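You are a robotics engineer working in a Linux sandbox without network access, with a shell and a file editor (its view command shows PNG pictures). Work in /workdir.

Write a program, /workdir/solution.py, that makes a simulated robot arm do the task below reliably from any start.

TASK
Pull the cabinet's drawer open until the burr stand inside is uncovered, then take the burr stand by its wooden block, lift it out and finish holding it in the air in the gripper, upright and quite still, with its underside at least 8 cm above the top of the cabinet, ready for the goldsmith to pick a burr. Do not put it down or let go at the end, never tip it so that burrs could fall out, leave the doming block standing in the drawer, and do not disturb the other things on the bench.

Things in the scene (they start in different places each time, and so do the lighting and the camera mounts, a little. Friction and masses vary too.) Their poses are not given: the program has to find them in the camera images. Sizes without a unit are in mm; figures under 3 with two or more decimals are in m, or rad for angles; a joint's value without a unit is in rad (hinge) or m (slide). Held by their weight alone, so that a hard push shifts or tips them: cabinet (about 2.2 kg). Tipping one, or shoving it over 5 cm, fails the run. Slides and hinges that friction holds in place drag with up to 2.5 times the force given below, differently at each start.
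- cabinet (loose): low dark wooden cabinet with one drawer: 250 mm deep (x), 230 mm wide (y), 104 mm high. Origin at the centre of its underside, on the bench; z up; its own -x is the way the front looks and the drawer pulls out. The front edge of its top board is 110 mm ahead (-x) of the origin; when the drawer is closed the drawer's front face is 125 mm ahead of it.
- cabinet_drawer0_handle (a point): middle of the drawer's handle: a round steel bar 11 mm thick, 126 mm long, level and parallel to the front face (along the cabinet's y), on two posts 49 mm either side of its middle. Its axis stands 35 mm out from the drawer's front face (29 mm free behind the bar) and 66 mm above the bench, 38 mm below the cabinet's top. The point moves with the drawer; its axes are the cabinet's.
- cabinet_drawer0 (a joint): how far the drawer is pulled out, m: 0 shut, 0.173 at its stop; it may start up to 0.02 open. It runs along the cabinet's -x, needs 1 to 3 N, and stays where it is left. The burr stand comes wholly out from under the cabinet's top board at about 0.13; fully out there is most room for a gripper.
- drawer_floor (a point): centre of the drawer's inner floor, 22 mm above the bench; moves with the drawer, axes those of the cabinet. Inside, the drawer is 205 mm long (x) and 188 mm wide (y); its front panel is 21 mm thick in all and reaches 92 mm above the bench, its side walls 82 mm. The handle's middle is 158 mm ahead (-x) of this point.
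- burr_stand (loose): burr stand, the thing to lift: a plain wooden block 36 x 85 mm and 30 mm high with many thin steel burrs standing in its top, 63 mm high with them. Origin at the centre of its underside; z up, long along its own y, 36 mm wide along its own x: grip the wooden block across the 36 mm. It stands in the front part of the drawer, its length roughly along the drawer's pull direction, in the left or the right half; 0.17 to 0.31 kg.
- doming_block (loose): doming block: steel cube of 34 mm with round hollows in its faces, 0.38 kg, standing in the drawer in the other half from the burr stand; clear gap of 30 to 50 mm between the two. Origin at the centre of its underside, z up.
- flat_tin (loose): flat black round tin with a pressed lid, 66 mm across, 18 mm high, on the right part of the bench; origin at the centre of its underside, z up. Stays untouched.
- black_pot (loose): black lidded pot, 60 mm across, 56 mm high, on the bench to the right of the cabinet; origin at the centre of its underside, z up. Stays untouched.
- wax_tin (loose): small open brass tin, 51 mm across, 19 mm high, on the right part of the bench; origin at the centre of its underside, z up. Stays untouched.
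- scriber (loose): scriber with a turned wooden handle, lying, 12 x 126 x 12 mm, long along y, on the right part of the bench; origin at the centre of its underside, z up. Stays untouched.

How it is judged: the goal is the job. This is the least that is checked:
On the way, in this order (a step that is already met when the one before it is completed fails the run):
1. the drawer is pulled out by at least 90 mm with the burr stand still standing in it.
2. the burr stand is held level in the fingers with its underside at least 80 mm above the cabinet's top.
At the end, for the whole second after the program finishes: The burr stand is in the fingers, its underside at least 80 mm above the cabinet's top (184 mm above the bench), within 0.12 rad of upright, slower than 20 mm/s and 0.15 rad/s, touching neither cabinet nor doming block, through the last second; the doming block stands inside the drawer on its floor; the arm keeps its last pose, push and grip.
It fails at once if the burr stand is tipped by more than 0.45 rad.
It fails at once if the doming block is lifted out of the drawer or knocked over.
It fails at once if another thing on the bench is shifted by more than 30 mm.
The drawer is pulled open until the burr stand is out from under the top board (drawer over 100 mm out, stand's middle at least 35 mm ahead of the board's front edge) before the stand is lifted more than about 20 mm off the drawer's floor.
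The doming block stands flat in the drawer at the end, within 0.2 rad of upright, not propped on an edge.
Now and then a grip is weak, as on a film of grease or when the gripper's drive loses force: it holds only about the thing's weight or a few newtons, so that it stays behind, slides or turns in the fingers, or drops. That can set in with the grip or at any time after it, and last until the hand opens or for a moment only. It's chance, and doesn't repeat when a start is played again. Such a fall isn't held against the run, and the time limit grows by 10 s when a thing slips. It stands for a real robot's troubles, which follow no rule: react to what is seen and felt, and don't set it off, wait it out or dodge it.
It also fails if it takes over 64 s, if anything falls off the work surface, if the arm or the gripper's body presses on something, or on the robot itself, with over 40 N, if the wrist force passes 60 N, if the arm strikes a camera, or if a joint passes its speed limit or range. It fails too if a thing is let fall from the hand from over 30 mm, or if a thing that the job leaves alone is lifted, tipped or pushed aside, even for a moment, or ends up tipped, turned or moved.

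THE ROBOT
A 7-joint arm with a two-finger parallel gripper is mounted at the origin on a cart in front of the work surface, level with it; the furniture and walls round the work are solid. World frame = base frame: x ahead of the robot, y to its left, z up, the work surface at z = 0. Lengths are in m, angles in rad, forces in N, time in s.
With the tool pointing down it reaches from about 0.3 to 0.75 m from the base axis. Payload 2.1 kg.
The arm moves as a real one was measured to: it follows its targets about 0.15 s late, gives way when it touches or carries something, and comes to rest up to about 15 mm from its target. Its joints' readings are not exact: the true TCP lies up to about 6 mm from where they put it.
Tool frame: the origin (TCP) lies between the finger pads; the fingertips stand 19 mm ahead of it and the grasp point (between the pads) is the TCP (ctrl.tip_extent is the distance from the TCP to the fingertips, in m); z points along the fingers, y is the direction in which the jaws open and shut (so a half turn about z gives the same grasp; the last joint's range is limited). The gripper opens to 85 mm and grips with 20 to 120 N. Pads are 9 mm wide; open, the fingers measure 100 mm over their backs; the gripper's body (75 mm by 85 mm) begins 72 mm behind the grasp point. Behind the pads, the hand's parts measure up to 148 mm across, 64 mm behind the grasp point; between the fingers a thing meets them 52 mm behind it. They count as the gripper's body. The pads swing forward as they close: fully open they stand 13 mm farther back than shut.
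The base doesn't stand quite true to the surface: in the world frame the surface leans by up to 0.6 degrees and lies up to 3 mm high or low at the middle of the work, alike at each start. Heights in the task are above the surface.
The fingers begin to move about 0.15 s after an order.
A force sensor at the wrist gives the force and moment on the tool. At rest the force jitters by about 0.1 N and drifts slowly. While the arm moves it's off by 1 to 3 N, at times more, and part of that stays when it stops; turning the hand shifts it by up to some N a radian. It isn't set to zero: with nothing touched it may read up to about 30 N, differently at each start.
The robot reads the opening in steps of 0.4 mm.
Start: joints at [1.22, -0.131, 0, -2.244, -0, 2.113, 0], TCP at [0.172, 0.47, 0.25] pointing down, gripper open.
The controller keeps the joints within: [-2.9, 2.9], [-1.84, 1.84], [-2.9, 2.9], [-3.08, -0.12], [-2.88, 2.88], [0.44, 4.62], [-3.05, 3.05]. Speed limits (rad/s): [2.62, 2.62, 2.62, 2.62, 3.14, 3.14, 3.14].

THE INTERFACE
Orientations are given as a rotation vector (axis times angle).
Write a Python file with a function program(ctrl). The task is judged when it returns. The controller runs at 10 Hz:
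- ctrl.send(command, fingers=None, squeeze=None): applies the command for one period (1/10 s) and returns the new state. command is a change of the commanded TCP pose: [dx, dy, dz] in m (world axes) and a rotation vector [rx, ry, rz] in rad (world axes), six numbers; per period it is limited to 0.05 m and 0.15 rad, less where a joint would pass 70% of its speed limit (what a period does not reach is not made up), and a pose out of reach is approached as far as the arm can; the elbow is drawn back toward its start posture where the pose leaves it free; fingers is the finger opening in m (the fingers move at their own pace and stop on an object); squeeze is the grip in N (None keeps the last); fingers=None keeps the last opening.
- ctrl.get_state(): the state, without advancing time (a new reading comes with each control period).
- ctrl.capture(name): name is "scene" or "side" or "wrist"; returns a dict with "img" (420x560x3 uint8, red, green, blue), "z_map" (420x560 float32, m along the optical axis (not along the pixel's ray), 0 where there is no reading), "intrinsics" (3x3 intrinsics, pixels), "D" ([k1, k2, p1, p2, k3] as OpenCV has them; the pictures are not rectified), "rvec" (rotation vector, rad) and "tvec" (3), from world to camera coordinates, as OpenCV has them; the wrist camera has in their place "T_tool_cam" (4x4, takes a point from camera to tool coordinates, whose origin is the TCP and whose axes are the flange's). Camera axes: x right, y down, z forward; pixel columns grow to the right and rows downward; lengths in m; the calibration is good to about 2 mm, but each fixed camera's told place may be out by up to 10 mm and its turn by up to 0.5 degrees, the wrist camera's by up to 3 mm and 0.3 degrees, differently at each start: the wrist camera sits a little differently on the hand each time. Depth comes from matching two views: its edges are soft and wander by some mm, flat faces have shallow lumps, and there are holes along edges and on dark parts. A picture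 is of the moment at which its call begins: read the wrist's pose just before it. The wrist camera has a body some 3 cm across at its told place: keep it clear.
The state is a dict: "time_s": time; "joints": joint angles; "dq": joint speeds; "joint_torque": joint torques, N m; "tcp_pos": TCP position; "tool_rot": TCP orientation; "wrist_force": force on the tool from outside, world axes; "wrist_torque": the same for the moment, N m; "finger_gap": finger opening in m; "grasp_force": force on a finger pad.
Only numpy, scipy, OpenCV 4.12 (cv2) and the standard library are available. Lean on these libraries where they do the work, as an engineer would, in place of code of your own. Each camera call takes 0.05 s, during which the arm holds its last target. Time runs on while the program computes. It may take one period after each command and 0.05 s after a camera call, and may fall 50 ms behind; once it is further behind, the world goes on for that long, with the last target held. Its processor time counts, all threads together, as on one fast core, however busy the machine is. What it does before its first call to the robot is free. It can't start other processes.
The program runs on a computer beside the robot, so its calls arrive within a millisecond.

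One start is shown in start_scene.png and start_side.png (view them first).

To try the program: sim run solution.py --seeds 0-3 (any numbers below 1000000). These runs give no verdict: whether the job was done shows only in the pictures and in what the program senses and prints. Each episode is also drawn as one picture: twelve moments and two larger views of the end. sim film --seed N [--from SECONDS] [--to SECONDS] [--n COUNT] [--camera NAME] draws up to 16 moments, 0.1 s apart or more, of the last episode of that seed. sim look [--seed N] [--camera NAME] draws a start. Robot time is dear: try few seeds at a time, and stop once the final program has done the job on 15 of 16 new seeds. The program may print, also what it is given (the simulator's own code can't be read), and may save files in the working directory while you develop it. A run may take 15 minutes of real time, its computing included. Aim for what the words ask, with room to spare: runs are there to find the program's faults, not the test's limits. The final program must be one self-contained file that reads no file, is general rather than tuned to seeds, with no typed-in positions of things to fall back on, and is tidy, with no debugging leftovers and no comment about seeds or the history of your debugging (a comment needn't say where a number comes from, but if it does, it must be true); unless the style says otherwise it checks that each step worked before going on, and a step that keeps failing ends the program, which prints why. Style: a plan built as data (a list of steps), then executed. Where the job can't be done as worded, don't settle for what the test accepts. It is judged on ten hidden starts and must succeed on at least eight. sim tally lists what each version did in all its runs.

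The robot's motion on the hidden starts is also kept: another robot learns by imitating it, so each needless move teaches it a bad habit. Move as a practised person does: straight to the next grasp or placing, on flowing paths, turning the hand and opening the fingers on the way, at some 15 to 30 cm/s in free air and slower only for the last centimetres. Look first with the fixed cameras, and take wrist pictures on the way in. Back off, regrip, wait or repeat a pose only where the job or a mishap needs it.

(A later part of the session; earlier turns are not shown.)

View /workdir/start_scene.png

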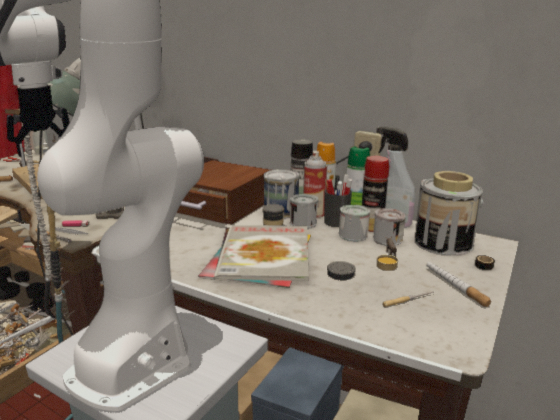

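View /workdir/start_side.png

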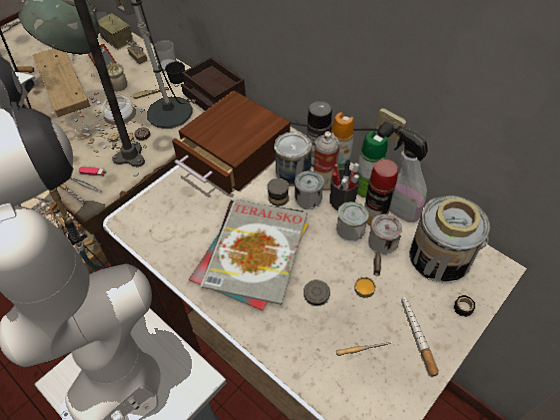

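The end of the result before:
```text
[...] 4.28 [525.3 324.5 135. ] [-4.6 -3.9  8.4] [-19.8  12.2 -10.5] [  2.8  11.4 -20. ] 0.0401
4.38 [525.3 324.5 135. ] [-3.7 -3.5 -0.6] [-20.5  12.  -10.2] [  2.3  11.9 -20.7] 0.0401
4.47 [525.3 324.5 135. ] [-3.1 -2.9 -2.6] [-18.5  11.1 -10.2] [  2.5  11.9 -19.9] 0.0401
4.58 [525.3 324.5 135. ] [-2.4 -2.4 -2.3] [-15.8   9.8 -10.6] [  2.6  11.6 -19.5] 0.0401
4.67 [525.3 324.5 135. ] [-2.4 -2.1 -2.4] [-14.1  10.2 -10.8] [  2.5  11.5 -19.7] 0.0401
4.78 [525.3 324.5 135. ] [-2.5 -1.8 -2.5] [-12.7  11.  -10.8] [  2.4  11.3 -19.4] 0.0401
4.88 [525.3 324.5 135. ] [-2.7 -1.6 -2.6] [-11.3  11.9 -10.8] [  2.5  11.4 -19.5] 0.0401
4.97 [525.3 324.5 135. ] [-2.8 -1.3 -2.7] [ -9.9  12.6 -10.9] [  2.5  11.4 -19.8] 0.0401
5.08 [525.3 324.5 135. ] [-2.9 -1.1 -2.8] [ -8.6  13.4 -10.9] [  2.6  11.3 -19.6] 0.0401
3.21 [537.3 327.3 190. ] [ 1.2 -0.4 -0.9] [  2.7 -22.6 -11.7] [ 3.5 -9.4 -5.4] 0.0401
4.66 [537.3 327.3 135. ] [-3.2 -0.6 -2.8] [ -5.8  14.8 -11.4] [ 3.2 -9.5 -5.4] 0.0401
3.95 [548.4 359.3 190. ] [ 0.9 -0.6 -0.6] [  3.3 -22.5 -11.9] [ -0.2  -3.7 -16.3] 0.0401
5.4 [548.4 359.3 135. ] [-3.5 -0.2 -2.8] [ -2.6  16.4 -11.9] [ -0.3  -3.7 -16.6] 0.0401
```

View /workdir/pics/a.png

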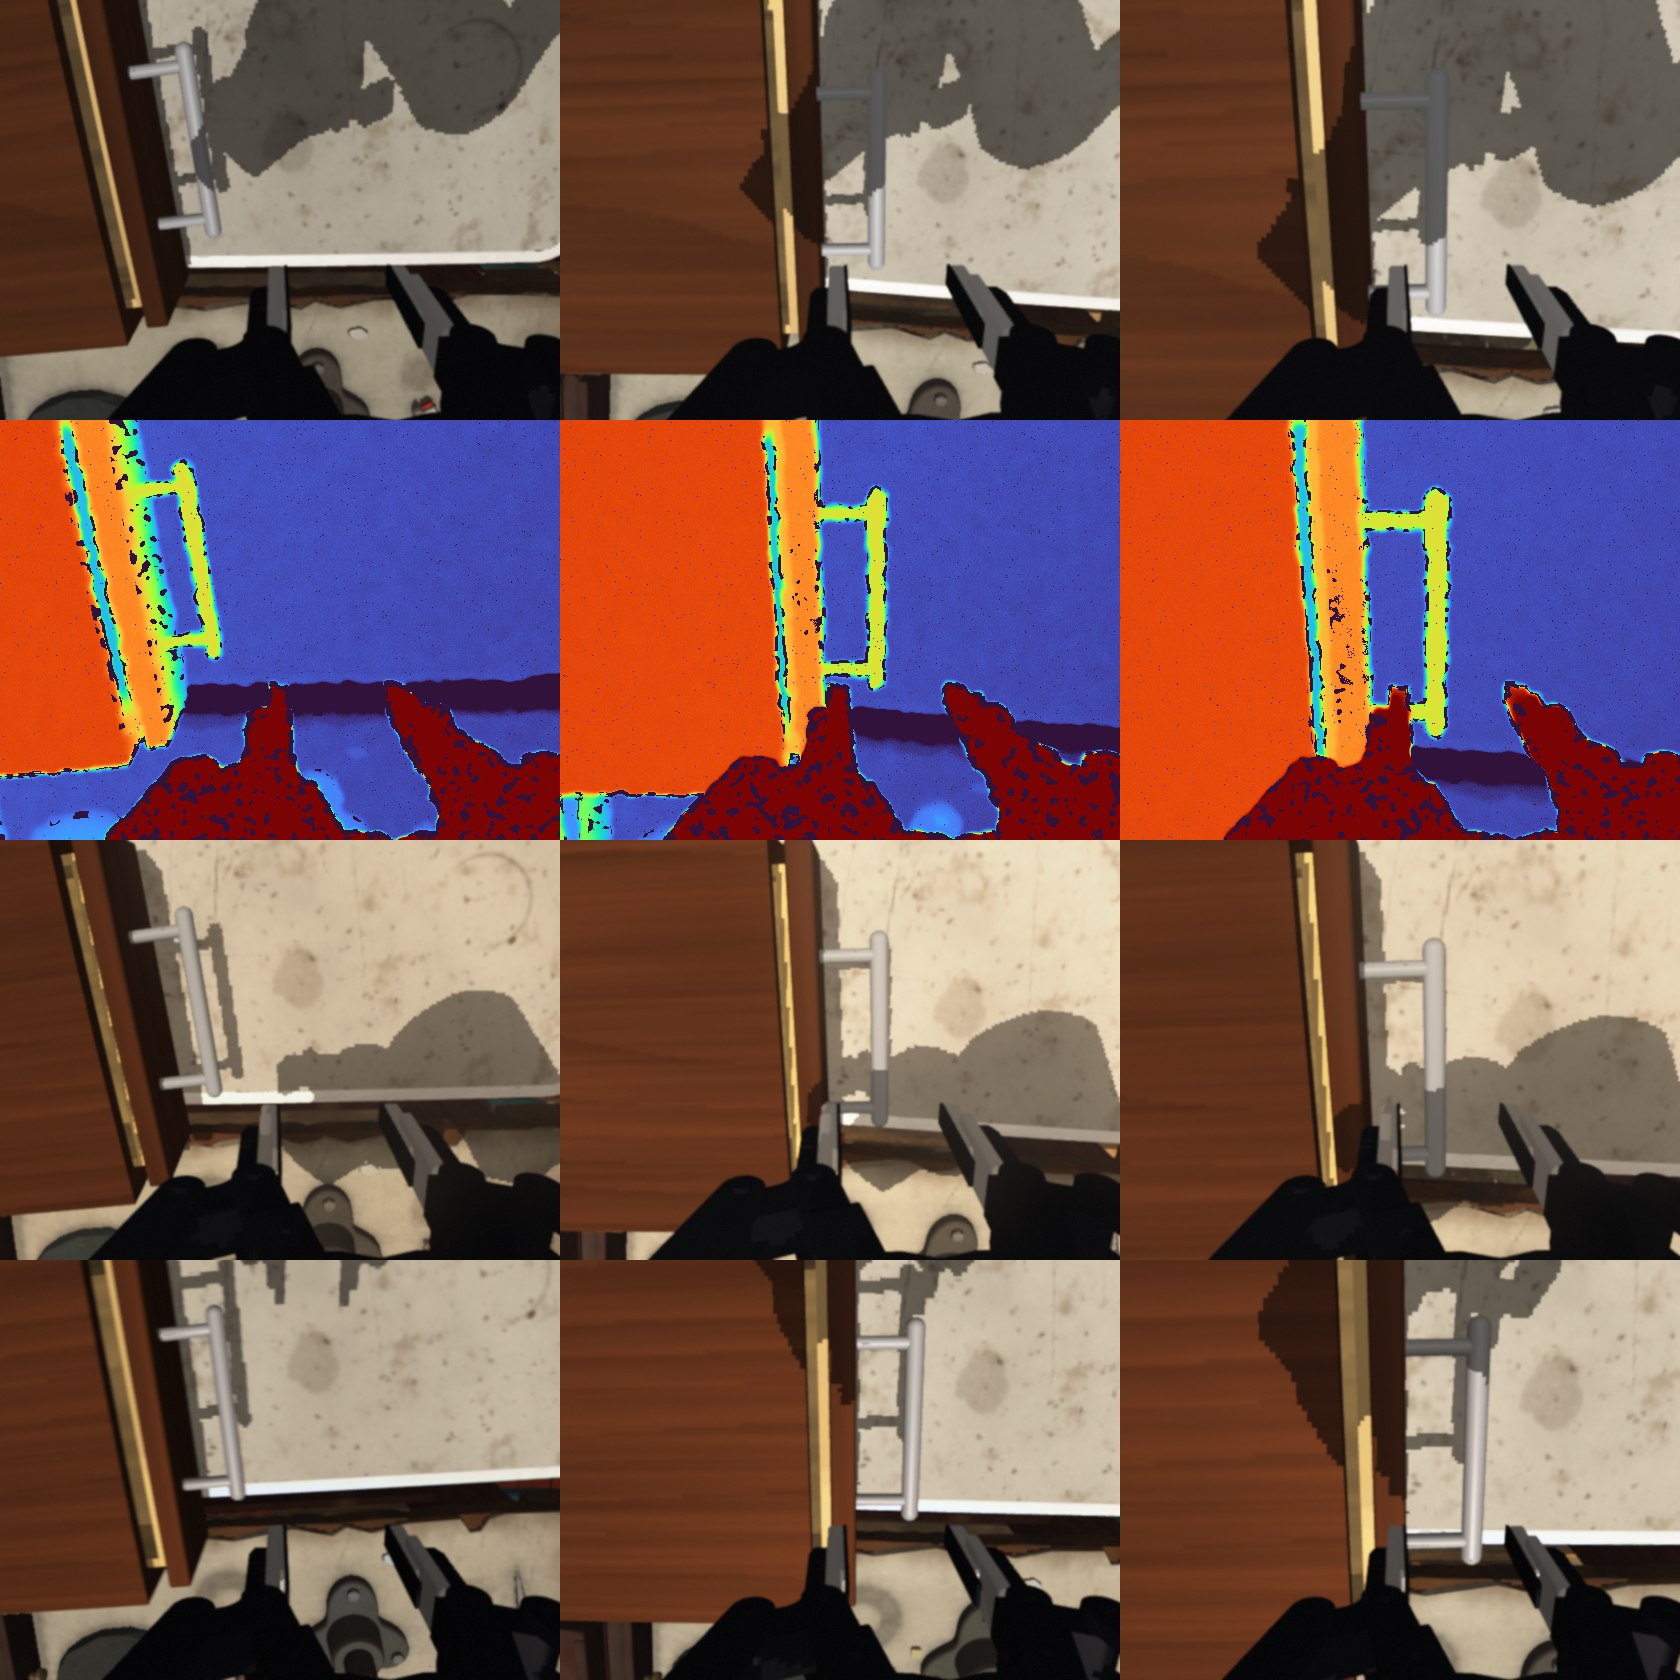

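```bash
cd /workdir; cat > core.py <<'E'
"""Open the cabinet's drawer, lift the burr stand out and hold it up."""
from collections import deque, namedtuple
from dataclasses import dataclass

import cv2
import numpy as np
from scipy.spatial.transform import Rotation

cv2.setNumThreads(1)

PERIOD = 0.1

# Cabinet, in m. Its frame here has the origin on the top board's front edge.
CABINET_TOP = 0.104
BOARD_SIZE = 0.235
BAR_AHEAD = 0.050         # handle ahead of the board's edge with the drawer shut
BAR_HEIGHT = 0.066
BAR_THICK = 0.011
BAR_LENGTH = 0.126
DRAWER_GOAL = 0.165       # a little short of the stop
DRAWER_ENOUGH = 0.145
DRAWER_FLOOR = 0.022
DRAWER_HALF_WIDTH = 0.094
BAR_TO_INSIDE = 0.056     # handle's axis to the inner face of the front panel


class StepFailed(Exception):
    """A step did not have the effect it should have."""


def require(condition, why):
    if not condition:
        raise StepFailed(why)


# ---------------------------------------------------------------- perception

def turn(yaw):
    return Rotation.from_euler("z", yaw).as_matrix()


@dataclass
class Frame:
    """A level frame: origin in the world and heading of its x axis."""
    origin: np.ndarray
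    yaw: float

    def local(self, points):
        return (points - self.origin) @ turn(self.yaw)

    def world(self, x, y, z):
        return self.origin + turn(self.yaw) @ [x, y, z]


class Cameras:
    """Turns pictures into coloured point grids in the world frame."""
    STRIDE = 2

    def __init__(self, ctrl):
        self.ctrl = ctrl
        self.rays = {}

    def look(self, name):
        """Returns points (NaN where there is no depth) and their colours."""
        state = self.ctrl.get_state()
        shot = self.ctrl.capture(name)
        depth = shot["z_map"][::self.STRIDE, ::self.STRIDE]
        if name not in self.rays:
            rows, cols = np.indices(depth.shape, dtype=np.float32) * self.STRIDE
            flat = cv2.undistortPoints(np.dstack([cols, rows]).reshape(-1, 1, 2),
                                       shot["intrinsics"], shot["D"])
            self.rays[name] = np.dstack([flat.reshape(*depth.shape, 2), np.ones_like(depth)])
        if name == "wrist":
            tool = Rotation.from_rotvec(state["tool_rot"]).as_matrix()
            rot = tool @ shot["T_tool_cam"][:3, :3]
            eye = tool @ shot["T_tool_cam"][:3, 3] + state["tcp_pos"]
        else:
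            rot = Rotation.from_rotvec(shot["rvec"]).as_matrix().T
            eye = -rot @ shot["tvec"]
        points = self.rays[name] * np.where(depth > 0, depth, np.nan)[..., None]
        points = cv2.transform(points, np.c_[rot, eye])
        return points, shot["img"][::self.STRIDE, ::self.STRIDE].astype(np.float32)


def largest_blob(mask, opening):
    mask = cv2.morphologyEx(mask.astype(np.uint8), cv2.MORPH_OPEN, np.ones((opening, opening)))
    count, labels, stats, _ = cv2.connectedComponentsWithStats(mask)
    if count < 2:
        return np.zeros(mask.shape, bool)
    return labels == 1 + np.argmax(stats[1:, cv2.CC_STAT_AREA])


def fit_line(u, v, tolerance):
    """Slope and intercept of v over u, leaving out strays."""
    keep = np.ones(len(u), bool)
    for limit in (4 * tolerance, 2 * tolerance, tolerance):
        line = np.polyfit(u[keep], v[keep], 1)
        error = np.abs(np.polyval(line, u) - v)
        keep = error <= max(limit, np.median(error))
    return np.polyfit(u[keep], v[keep], 1)


def is_brown(colour):
    red, green, blue = np.moveaxis(colour, -1, 0)
    return (red > 1.4 * green) & (green > 1.25 * blue)


def find_cabinet(points, colour):
    """Rough cabinet frame from a fixed camera: a brown square at the top's height."""
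    mask = (np.abs(points[..., 2] - CABINET_TOP) < 0.03) & is_brown(colour)
    if mask.sum() < 100:
        return None
    mask &= colour[..., 0] > 0.75 * np.median(colour[mask, 0])
    board = points[largest_blob(mask, 3)]
    if len(board) < 100:
        return None
    centre, size, degrees = cv2.minAreaRect(board[:, :2].astype(np.float32))
    if np.abs(np.array(size) - BOARD_SIZE).max() > 0.06:
        return None
    yaw = np.radians((degrees + 45) % 90 - 45)
    return Frame(Frame(np.r_[centre, 0.0], yaw).world(-BOARD_SIZE / 2, 0, 0), yaw)


def refine_cabinet(points, cabinet):
    """Cabinet frame corrected to the top board's height and front edge."""
    x, y, z = np.moveaxis(cabinet.local(points), -1, 0)
    near = (x > -0.05) & (x < 0.10) & (np.abs(y) < 0.09)
    board = near & (x > 0.02) & (np.abs(z - CABINET_TOP) < 0.02)
    if board.sum() < 300:
        return None
    top = np.median(z[board])
    board = largest_blob(near & (np.abs(z - top) < 0.005), 3)
    strip = np.round(y[board] / 0.005).astype(int)
    strips = np.unique(strip)[1:-1]
    if len(strips) < 16:
        return None
    edge = np.array([x[board][strip == s].min() for s in strips])
    slope, ahead = fit_line(strips * 0.005, edge, 0.001)
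    if np.median(np.abs(ahead + slope * strips * 0.005 - edge)) > 0.0015 or abs(slope) > 0.2:
        return None
    return Frame(cabinet.world(ahead, 0, top - CABINET_TOP), cabinet.yaw - np.arctan(slope))


def find_bar(points, colour, cabinet):
    """The handle's middle (x, y) in the cabinet frame; y is None unless both ends show."""
    x, y, z = np.moveaxis(cabinet.local(points), -1, 0)
    steel = ((np.abs(z - BAR_HEIGHT - 0.004) < 0.005) & (x < -0.03) & (x > -0.25)
             & (np.abs(y) < 0.11) & (colour[..., 0] < 1.5 * colour[..., 2]))
    x, y = x[steel], y[steel]
    if len(x) < 80:
        return None
    counts, edges = np.histogram(x, np.arange(-0.25, -0.03, 0.001))
    middle = edges[np.argmax(np.convolve(counts, np.ones(9), "same"))]
    bar = np.abs(x - middle) < 0.008
    right, left = np.percentile(y[bar], [0.5, 99.5])
    if left - right < 0.5 * BAR_LENGTH:
        return None
    whole = abs(left - right - BAR_LENGTH) < 0.012
    return np.median(x[bar]), (left + right) / 2 if whole else None


# -------------------------------------------------------------------- motion

def tool_down(yaw):
    return Rotation.from_euler("xz", [np.pi, yaw])


def steer(gap, velocity, speed, acceleration):
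    """Next velocity of a set point that runs to its goal and brakes in time."""
    distance = np.linalg.norm(gap)
    change = acceleration * PERIOD
    braking = np.sqrt(change ** 2 / 4 + 2 * acceleration * distance) - change / 2
    wanted = gap / max(distance, 1e-9) * min(speed, braking, distance / PERIOD)
    excess = np.linalg.norm(wanted - velocity) / (1.5 * change)
    return velocity + (wanted - velocity) / max(excess, 1.0)


class Arm:
    """Runs a smooth set point (x, y, z, yaw) toward goals that may change on the way."""

    def __init__(self, ctrl):
        self.ctrl = ctrl
        self.state = ctrl.get_state()
        self.setpoint = np.r_[self.position, self.yaw]
        self.velocity = np.zeros(4)
        self.recent = deque([self.setpoint.copy()] * 3, maxlen=3)
        self.trim = np.zeros(4)
        self.sent = self.position.copy(), Rotation.from_rotvec(self.state["tool_rot"])

    @property
    def position(self):
        return self.state["tcp_pos"]

    @property
    def yaw(self):
        axis = Rotation.from_rotvec(self.state["tool_rot"]).apply([1, 0, 0])
        return np.arctan2(axis[1], axis[0])

    @property
    def gap(self):
        return self.state["finger_gap"]

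    @property
    def force(self):
        return self.state["wrist_force"]

    def step(self, goal, yaw, speed=0.28, climb=0.22, fingers=None, squeeze=None, trim=False):
        """One period toward the goal; trim takes up the arm's standing error in free air."""
        gap = np.r_[goal, yaw] - self.setpoint
        for axes, top, acceleration in ((slice(0, 2), speed, 0.5), (slice(2, 3), climb, 0.6),
                                        (slice(3, 4), 1.3, 3.5)):
            self.velocity[axes] = steer(gap[axes], self.velocity[axes], top, acceleration)
        self.setpoint = self.setpoint + self.velocity * PERIOD
        if trim:
            steady = np.ptp(self.recent, axis=0) < [0.003, 0.003, 0.003, 0.02]
            error = self.recent[0] - np.r_[self.position, self.yaw]
            limit = np.array([0.015, 0.015, 0.015, 0.04])
            self.trim = np.clip(self.trim + 0.25 * steady * error, -limit, limit)
        self.recent.append(self.setpoint)
        target = self.setpoint + self.trim
        position, rotation = target[:3], tool_down(target[3])
        command = np.r_[position - self.sent[0], (rotation * self.sent[1].inv()).as_rotvec()]
        self.sent = position, rotation
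        self.state = self.ctrl.send(command, fingers=fingers, squeeze=squeeze)

    def stay(self, **grip):
        self.step(self.setpoint[:3], self.setpoint[3], **grip)

    def off_by(self, goal):
        return np.linalg.norm(self.position[:2] - goal[:2])
E
cat > stage1.py <<'E'

def program(ctrl):
    arm=Arm(ctrl);cam=Cameras(ctrl)
    cab=find_cabinet(*cam.look('side'));print(cab)
    bar=[-0.06,0.]
    seen=0;marks=[0.10,0.03,0.006]
    for i in range(80):
        g=cab.world(*bar,BAR_HEIGHT+.008);yaw=cab.yaw+np.pi/2
        off=arm.off_by(g)
        if marks and off<marks[0]:
            marks.pop(0)
            P,C=cam.look('wrist');c=refine_cabinet(P,cab)
            if c: cab=c
            b=find_bar(P,C,cab);print(round(arm.state['time_s'],2),arm.position.round(3),c,b)
            if b:
                bar[0]=b[0]
                if b[1] is not None: cab=Frame(cab.world(0,b[1],0),cab.yaw);seen+=1
                print('  bar',cab.world(*bar,0))
            continue
        z=g[2] if seen and off<.008 else cab.origin[2]+.135+.4*max(0,off-.02)
        arm.step(np.r_[g[:2],min(z,.25)],yaw,fingers=.032,squeeze=20,trim=True,climb=.12)
        if abs(arm.position[2]-g[2])<.003 and off<.003: break
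    for i in range(7): arm.stay(fingers=0)
    print('gap',arm.gap)
    g=cab.world(-BAR_AHEAD-DRAWER_GOAL,0,BAR_HEIGHT+.008)
    for i in range(20): arm.step(g,yaw,speed=.15)
    cam.look('wrist');cam.look('side')
    for i in range(4): arm.stay(fingers=.032)
    for i in range(8):
        arm.step(g+[0,0,.085],yaw,trim=True)
        if i%2: cam.look('wrist')
    g=cab.world(-.10,0,.16)
    for i in range(20):
        arm.step(g,cab.yaw,fingers=.06,trim=True)
        if i%4==3:
            P,C=cam.look('wrist');c=refine_cabinet(P,cab);print(c,find_bar(P,C,c or cab))
    ctrl.extra=dict(origin=cab.origin,yaw=cab.yaw)
E
cat > rec.py <<'E'

_program=program
def program(ctrl):
    import pickle,time
    class W:
        tip_extent=ctrl.tip_extent
        log=[];pics=[];extra=None
        def get_state(s): return ctrl.get_state()
        def send(s,c,fingers=None,squeeze=None):
            r=ctrl.send(c,fingers=fingers,squeeze=squeeze);s.log.append((np.array(c),fingers,squeeze,r));return r
        def capture(s,n):
            st=ctrl.get_state();r=ctrl.capture(n);s.pics.append((n,st,r));return r
    w=W()
    try: _program(w)
    finally:
        tag='%d'%(abs(w.log[0][3]['wrist_force'][0])*1e6) if w.log else 'x'
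        f='data/run_%d_%s.pkl'%(time.time(),tag);print('saved',f)
        pickle.dump(dict(log=w.log,pics=w.pics,extra=w.extra),open(f,'wb'))
E
cat > off.py <<'E'
from core import *
import pickle,glob
class F:
    def __init__(s,st,p): s.st,s.p=st,p
    def get_state(s): return s.st
    def capture(s,n): return s.p
def look(n,st,p): return Cameras(F(st,p)).look(n)
if __name__=='__main__':
  np.set_printoptions(precision=4,suppress=True)
  for f in sorted(glob.glob('data/start*')):
    d=pickle.load(open(f,'rb'));print([find_cabinet(*look(n,d['state'],d[n])) for n in('side','scene')])
  for f in sorted(glob.glob('data/probe*')):
    d=pickle.load(open(f,'rb'));cab=find_cabinet(*look('side',None,d['side']));print(cab)
    for s,p in d['pics']:
        P,C=look('wrist',s,p);c=refine_cabinet(P,cab);b=find_bar(P,C,c) if c else None
        print('  ',s['tcp_pos'],c,b and b[0],c.world(b[0],b[1],0) if b and b[1] is not None else None)
E
python3 off.py
```

```text
[Frame(origin=array([0.6061, 0.363 , 0.    ]), yaw=np.float64(0.03983407387967048)), None]
[Frame(origin=array([0.596 , 0.3345, 0.    ]), yaw=np.float64(0.10035607412740247)), None]
[Frame(origin=array([0.6018, 0.35  , 0.    ]), yaw=np.float64(-0.022571621818966582)), None]
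[Frame(origin=array([0.5832, 0.3284, 0.    ]), yaw=np.float64(0.09269653154909036)), None]
[Frame(origin=array([0.6078, 0.3594, 0.    ]), yaw=np.float64(-0.06417286120709437)), Frame(origin=array([0.6507, 0.2474, 0.    ]), yaw=np.float64(0.5889474224266632))]
[Frame(origin=array([0.6093, 0.3647, 0.    ]), yaw=np.float64(-0.16972232416436833)), None]
Frame(origin=array([0.5801, 0.3306, 0.    ]), yaw=np.float64(0.09923997660406389))
   [0.1843 0.4624 0.2481] None None None
   [0.2566 0.4284 0.2368] None None None
   [0.3571 0.3838 0.22  ] None None None
   [0.4547 0.3424 0.2037] Frame(origin=array([0.5836, 0.3309, 0.003 ]), yaw=np.float64(0.10196908625620817)) -0.05948143218596256 [0.5261 0.3092 0.003 ]
   [0.5176 0.3208 0.1917] Frame(origin=array([0.5834, 0.3309, 0.0027]), yaw=np.float64(0.11094312838498456)) -0.05882727640898955 [0.5267 0.3083 0.0027]
   [0.525  0.3235 0.1895] Frame(origin=array([0.584 , 0.331 , 0.0026]), yaw=np.float64(0.1024834743255553)) -0.05891750381009378 [0.527  0.3083 0.0026]
   [0.5253 0.3232 0.1894] Frame(origin=array([0.5836, 0.3309, 0.0026]), yaw=np.float64(0.10886778097288836)) -0.058854342083831196 [0.5269 0.3079 0.0026]
   [0.5224 0.3234 0.1322] None None None
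Frame(origin=array([0.5969, 0.3286, 0.    ]), yaw=np.float64(0.10749942950742998))
   [0.1848 0.4624 0.2483] None None None
   [0.2592 0.4284 0.2363] None None None
   [0.3638 0.3849 0.2201] None None None
   [0.4646 0.3447 0.2038] Frame(origin=array([0.5934, 0.3282, 0.0025]), yaw=np.float64(0.10257127965167707)) -0.057046702421550737 [0.5365 0.3247 0.0025]
   [0.5305 0.324  0.1915] Frame(origin=array([0.5933, 0.3282, 0.0023]), yaw=np.float64(0.10259053482063162)) -0.05548470838459589 [0.538  0.3236 0.0023]
   [0.5383 0.3271 0.1893] Frame(origin=array([0.5935, 0.3282, 0.0023]), yaw=np.float64(0.10671266982499465)) -0.05544860058145743 [0.5381 0.3247 0.0023]
   [0.5385 0.3269 0.1891] Frame(origin=array([0.5936, 0.3282, 0.0023]), yaw=np.float64(0.1067002647598188)) -0.05557017003064373 [0.538  0.3251 0.0023]
   [0.5342 0.3267 0.1322] None None None
Frame(origin=array([0.6036, 0.3633, 0.    ]), yaw=np.float64(0.028773618413272934))
   [0.1851 0.4632 0.2488] None None None
   [0.261  0.4349 0.2362] None None None
   [0.3704 0.4008 0.2203] None None None
   [0.4749 0.3712 0.2036] Frame(origin=array([ 0.5897,  0.3629, -0.0007]), yaw=np.float64(0.0192647492555319)) -0.06216052284903908 [ 0.528   0.3393 -0.0007]
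   [0.5429 0.3561 0.1911] Frame(origin=array([ 0.5905,  0.363 , -0.0006]), yaw=np.float64(0.0012793374323859762)) -0.06126336715198909 [ 0.5292  0.3384 -0.0006]
   [0.5492 0.3589 0.1896] None None None
   [0.5493 0.3587 0.1894] Frame(origin=array([ 0.591 ,  0.363 , -0.0006]), yaw=np.float64(-0.0070206591525368185)) -0.061844405389440325 [ 0.529   0.3382 -0.0006]
   [0.5449 0.3591 0.1322] Frame(origin=array([ 0.589 ,  0.3629, -0.0004]), yaw=np.float64(0.027051932731635756)) -0.06068933305756942 [ 0.529   0.3373 -0.0004]
```

```bash
cd /workdir; cat > t3.py <<'E'
from off import *
rows=[]
for f in sorted(glob.glob('data/probe*')):
    d=pickle.load(open(f,'rb'));cab=find_cabinet(*look('side',None,d['side']))
    cab=refine_cabinet(look('wrist',*d['pics'][3])[0],cab);r=[]
    for s,p in [d['pics'][i] for i in (3,4,5,7)]:
        Cameras.STRIDE=1;P,C=look('wrist',s,p);Cameras.STRIDE=2
        L=cab.local(P);m=(L[...,2]<.115)&(L[...,2]>.05);q=L[m];o=np.argsort(q[:,2]);q=q[o];col=C[m][o]
        im=np.zeros((2,180,400,3),np.uint8)
        i=((.03-q[:,0])/.0006).astype(int);j=((.12-q[:,1])/.0006).astype(int);k=(i>=0)&(i<180)&(j>=0)&(j<400)
        im[0,i[k],j[k]]=cv2.applyColorMap(((q[k,2]-.05)/.065*255).astype(np.uint8)[:,None],cv2.COLORMAP_TURBO)[:,0]
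        im[1,i[k],j[k]]=np.clip(col[k,::-1]*1.6,0,255)
        r.append(np.vstack(im))
    rows.append(np.hstack(r))
cv2.imwrite('pics/a.png',np.vstack(rows))
E
python3 t3.py
```

View /workdir/pics/a.png

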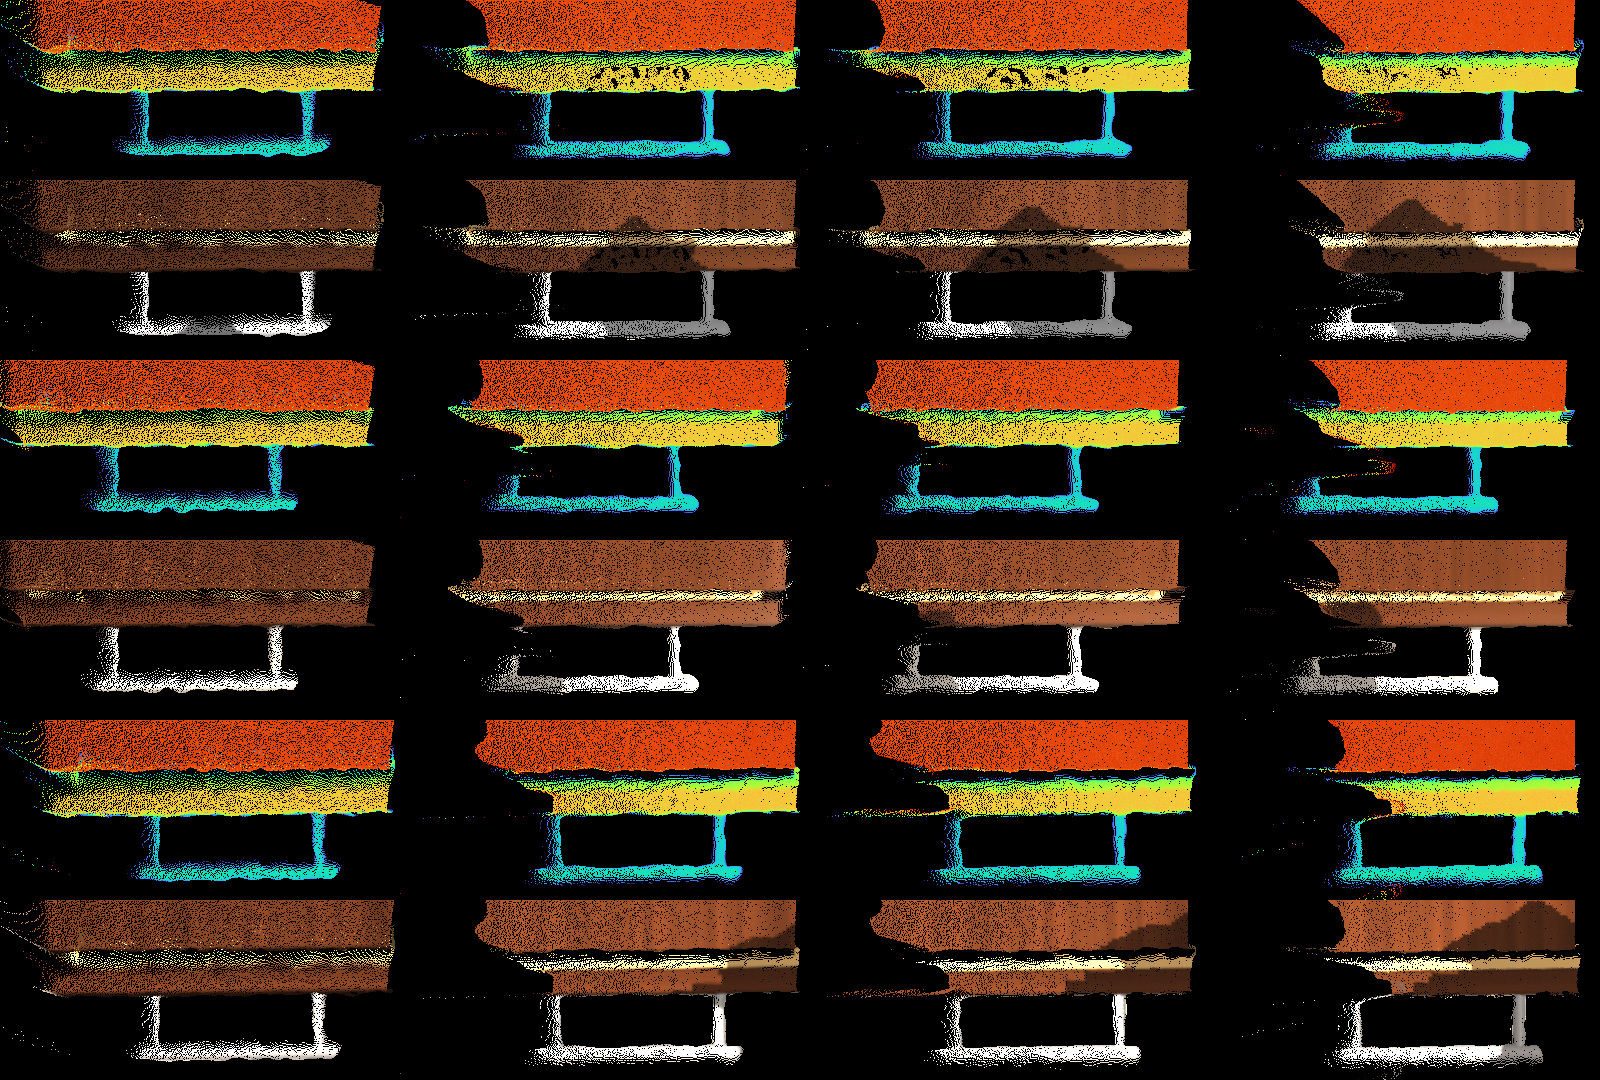

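```bash
cd /workdir; python3 - <<'E'
s=open('core.py').read()
a=s.index('def fit_line');b=s.index('def is_brown')
s=s[:a]+s[b:]
s=s.replace("from scipy.spatial.transform import Rotation\n","from scipy.spatial.transform import Rotation\nfrom scipy.stats import siegelslopes\n")
s=s.replace("(np.abs(y) < 0.09)","(np.abs(y) < 0.11)")
a=s.index('    slope, ahead = fit_line');b=s.index('    return Frame(cabinet.world(ahead')
s=s[:a]+'''    across = strips * 0.005
    slope, ahead = siegelslopes(edge, across)
    straight = np.abs(ahead + slope * across - edge) < 0.0025
    if straight.sum() < 20 or abs(slope) > 0.2:
        return None
    slope, ahead = np.polyfit(across[straight], edge[straight], 1)
'''+s[b:]
s=s.replace("len(strips) < 16","len(strips) < 20")
open('core.py','w').write(s)
E
python3 off.py | grep -v "None None" | tail -19; cat core.py stage1.py rec.py > dev.py; sim run dev.py --seeds 0-2
```

```text
[Frame(origin=array([0.6093, 0.3647, 0.    ]), yaw=np.float64(-0.16972232416436833)), None]
Frame(origin=array([0.5801, 0.3306, 0.    ]), yaw=np.float64(0.09923997660406389))
   [0.4547 0.3424 0.2037] Frame(origin=array([0.5835, 0.3309, 0.003 ]), yaw=np.float64(0.10084795575781746)) -0.05929840820698952 [0.5261 0.3092 0.003 ]
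   [0.5176 0.3208 0.1917] Frame(origin=array([0.5836, 0.3309, 0.0027]), yaw=np.float64(0.10590242277172718)) -0.05903301114404828 [0.5267 0.3083 0.0027]
   [0.525  0.3235 0.1895] Frame(origin=array([0.5839, 0.331 , 0.0027]), yaw=np.float64(0.10232655788877049)) -0.05890426783784655 [0.527  0.3083 0.0027]
   [0.5253 0.3232 0.1894] Frame(origin=array([0.5837, 0.3309, 0.0027]), yaw=np.float64(0.10731249168777629)) -0.05883842768086248 [0.527  0.3079 0.0027]
   [0.5224 0.3234 0.1322] Frame(origin=array([0.5824, 0.3308, 0.0025]), yaw=np.float64(0.108417595596325)) -0.05811888584454492 [0.5263 0.3086 0.0025]
Frame(origin=array([0.5969, 0.3286, 0.    ]), yaw=np.float64(0.10749942950742998))
   [0.4646 0.3447 0.2038] Frame(origin=array([0.5934, 0.3282, 0.0025]), yaw=np.float64(0.10272805226837285)) -0.05701046893237153 [0.5365 0.3247 0.0025]
   [0.5305 0.324  0.1915] Frame(origin=array([0.5934, 0.3282, 0.0023]), yaw=np.float64(0.10212559157407922)) -0.055490588689304614 [0.538  0.3236 0.0023]
   [0.5383 0.3271 0.1893] Frame(origin=array([0.5935, 0.3282, 0.0023]), yaw=np.float64(0.10656829918539737)) -0.055455567922096986 [0.5381 0.3247 0.0023]
   [0.5385 0.3269 0.1891] Frame(origin=array([0.5936, 0.3282, 0.0023]), yaw=np.float64(0.10851024127609242)) -0.055554725808268195 [0.538  0.3251 0.0023]
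   [0.5342 0.3267 0.1322] Frame(origin=array([0.5928, 0.3281, 0.002 ]), yaw=np.float64(0.10005119771570424)) -0.05535541719679368 [0.5376 0.3239 0.002 ]
Frame(origin=array([0.6036, 0.3633, 0.    ]), yaw=np.float64(0.028773618413272934))
   [0.4749 0.3712 0.2036] Frame(origin=array([ 0.5898,  0.3629, -0.0007]), yaw=np.float64(0.021920855830974043)) -0.06229502147387288 [ 0.528   0.339  -0.0007]
   [0.5429 0.3561 0.1911] Frame(origin=array([ 0.5899,  0.363 , -0.0006]), yaw=np.float64(0.027929964587713043)) -0.061439394452299775 [ 0.5291  0.3384 -0.0006]
   [0.5492 0.3589 0.1896] Frame(origin=array([ 0.5904,  0.363 , -0.0006]), yaw=np.float64(0.016146958546548)) -0.061871088647245186 [ 0.5289  0.3382 -0.0006]
   [0.5493 0.3587 0.1894] Frame(origin=array([ 0.5905,  0.363 , -0.0006]), yaw=np.float64(0.017596595955792285)) -0.061971620404429544 [ 0.5289  0.3385 -0.0006]
   [0.5449 0.3591 0.1322] Frame(origin=array([ 0.589 ,  0.3629, -0.0004]), yaw=np.float64(0.02678745432259018)) -0.060676684201788865 [ 0.529   0.3373 -0.0004]
seed 0: ran (10.65 s)
  peaks (forces smoothed over 0.04 s; joint_speed as a share of its limit): {'wrist_N': 8.2, 'joint_speed': 0.48}
  printed:
    Frame(origin=array([0.5822338 , 0.33027194, 0.        ]), yaw=np.float64(0.09609673079322743))
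    1.35 [0.43  0.35  0.199] Frame(origin=array([0.58289513, 0.33033569, 0.00294772]), yaw=np.float64(0.10233718282628405)) (np.float64(-0.059219447257193567), np.float64(-0.01454269235834612))
      bar [0.52547117 0.30981931 0.00294772]
    1.8 [0.506 0.31  0.159] Frame(origin=array([0.58433721, 0.31586461, 0.00267275]), yaw=np.float64(0.10595304145536977)) (np.float64(-0.05874082298774734), None)
      bar [0.52592579 0.30965248 0.00267275]
    2.35 [0.521 0.308 0.136] Frame(origin=array([0.5842452 , 0.31585482, 0.00245011]), yaw=np.float64(0.09993944855852972)) (np.float64(-0.058790423504587935), np.float64(-0.002653645409365423))
      bar [0.52601289 0.30734871 0.00245011]
    gap 0.0092
    None (np.float64(-0.20531963140546872), np.float64(0.0055265853721524864))
    None (np.float64(-0.20319474201054977), np.float64(0.005174740038552866))
    None (np.float64(-0.2018238847932293), None)
    None (np.float64(-0.2018623832451106), np.float64(0.004096783446569968))
    None (np.float64(-0.20187293589771482), np.float64(0.0037817531862201735))
    saved data/run_1799219277_5926510.pkl
seed 1: ran (10.65 s)
  peaks (forces smoothed over 0.04 s; joint_speed as a share of its limit): {'wrist_N': 8.26, 'joint_speed': 0.49}
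  printed:
    Frame(origin=array([0.59729013, 0.33136051, 0.        ]), yaw=np.float64(0.11363661766049032))
    1.45 [0.457 0.344 0.194] Frame(origin=array([0.59224241, 0.33078442, 0.0023683 ]), yaw=np.float64(0.09944842774750709)) (np.float64(-0.05654481386930822), np.float64(-0.0003487960572007148))
      bar [0.53601161 0.32482332 0.0023683 ]
    1.8 [0.514 0.323 0.161] Frame(origin=array([0.59288237, 0.33049775, 0.00219101]), yaw=np.float64(0.10103083585343309)) (np.float64(-0.05639528211808809), None)
      bar [0.53677466 0.32480977 0.00219101]
    2.35 [0.531 0.323 0.135] Frame(origin=array([0.59238415, 0.33044724, 0.00197786]), yaw=np.float64(0.10283796087808794)) (np.float64(-0.055280729429351055), np.float64(-0.0008777981728538276))
      bar [0.53748559 0.32389914 0.00197786]
    gap 0.0092
    None (np.float64(-0.20243018773376478), np.float64(0.005359090906738025))
    None (np.float64(-0.2010194369734667), np.float64(0.004798086019555104))
    None (np.float64(-0.2008181920542264), None)
    None (np.float64(-0.2013990928417921), np.float64(0.0020821664628998537))
    None (np.float64(-0.2017248384269473), np.float64(0.002649710138061631))
    saved data/run_1799219277_1756507.pkl
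seed 2: ran (10.55 s)
  peaks (forces smoothed over 0.04 s; joint_speed as a share of its limit): {'wrist_N': 9.11, 'joint_speed': 0.43}
  printed:
    Frame(origin=array([0.60268523, 0.36200048, 0.        ]), yaw=np.float64(0.025446695630410472))
    1.45 [0.466 0.37  0.191] Frame(origin=array([ 0.58926264,  0.36165885, -0.00068527]), yaw=np.float64(0.029140218369028907)) (np.float64(-0.06204969337284728), np.float64(-0.021682721628625824))
      bar [ 0.52787104  0.33817744 -0.00068527]
    1.7 [0.51  0.355 0.165] Frame(origin=array([ 5.89663965e-01,  3.39978614e-01, -4.82285112e-04]), yaw=np.float64(0.0266719379025213)) (np.float64(-0.06150275273327803), None)
      bar [ 5.28183087e-01  3.38338411e-01 -4.82285112e-04]
    1.85 [0.524 0.342 0.15 ] Frame(origin=array([ 5.89467886e-01,  3.39973383e-01, -3.06715906e-04]), yaw=np.float64(0.02968118370322618)) (np.float64(-0.06118062384628555), np.float64(-5.045541876178006e-07))
      bar [ 5.28314225e-01  3.38157232e-01 -3.06715906e-04]
    gap 0.0092
    None (np.float64(-0.20871590316927802), np.float64(0.0043282596042849356))
    None (np.float64(-0.20642852942071196), np.float64(0.005024982811776813))
    None (np.float64(-0.20464613560618172), None)
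    None (np.float64(-0.2039551498890733), np.float64(0.0027308921005107165))
    None (np.float64(-0.2038474936891359), np.float64(0.0019493268072039022))
    saved data/run_1799219282_593820.pkl
seed 0 drawn, picture: /workdir/pics/film_12_0.png
seed 1 drawn, picture: /workdir/pics/film_12_1.png
seed 2 drawn, picture: /workdir/pics/film_12_2.png
3 run
```

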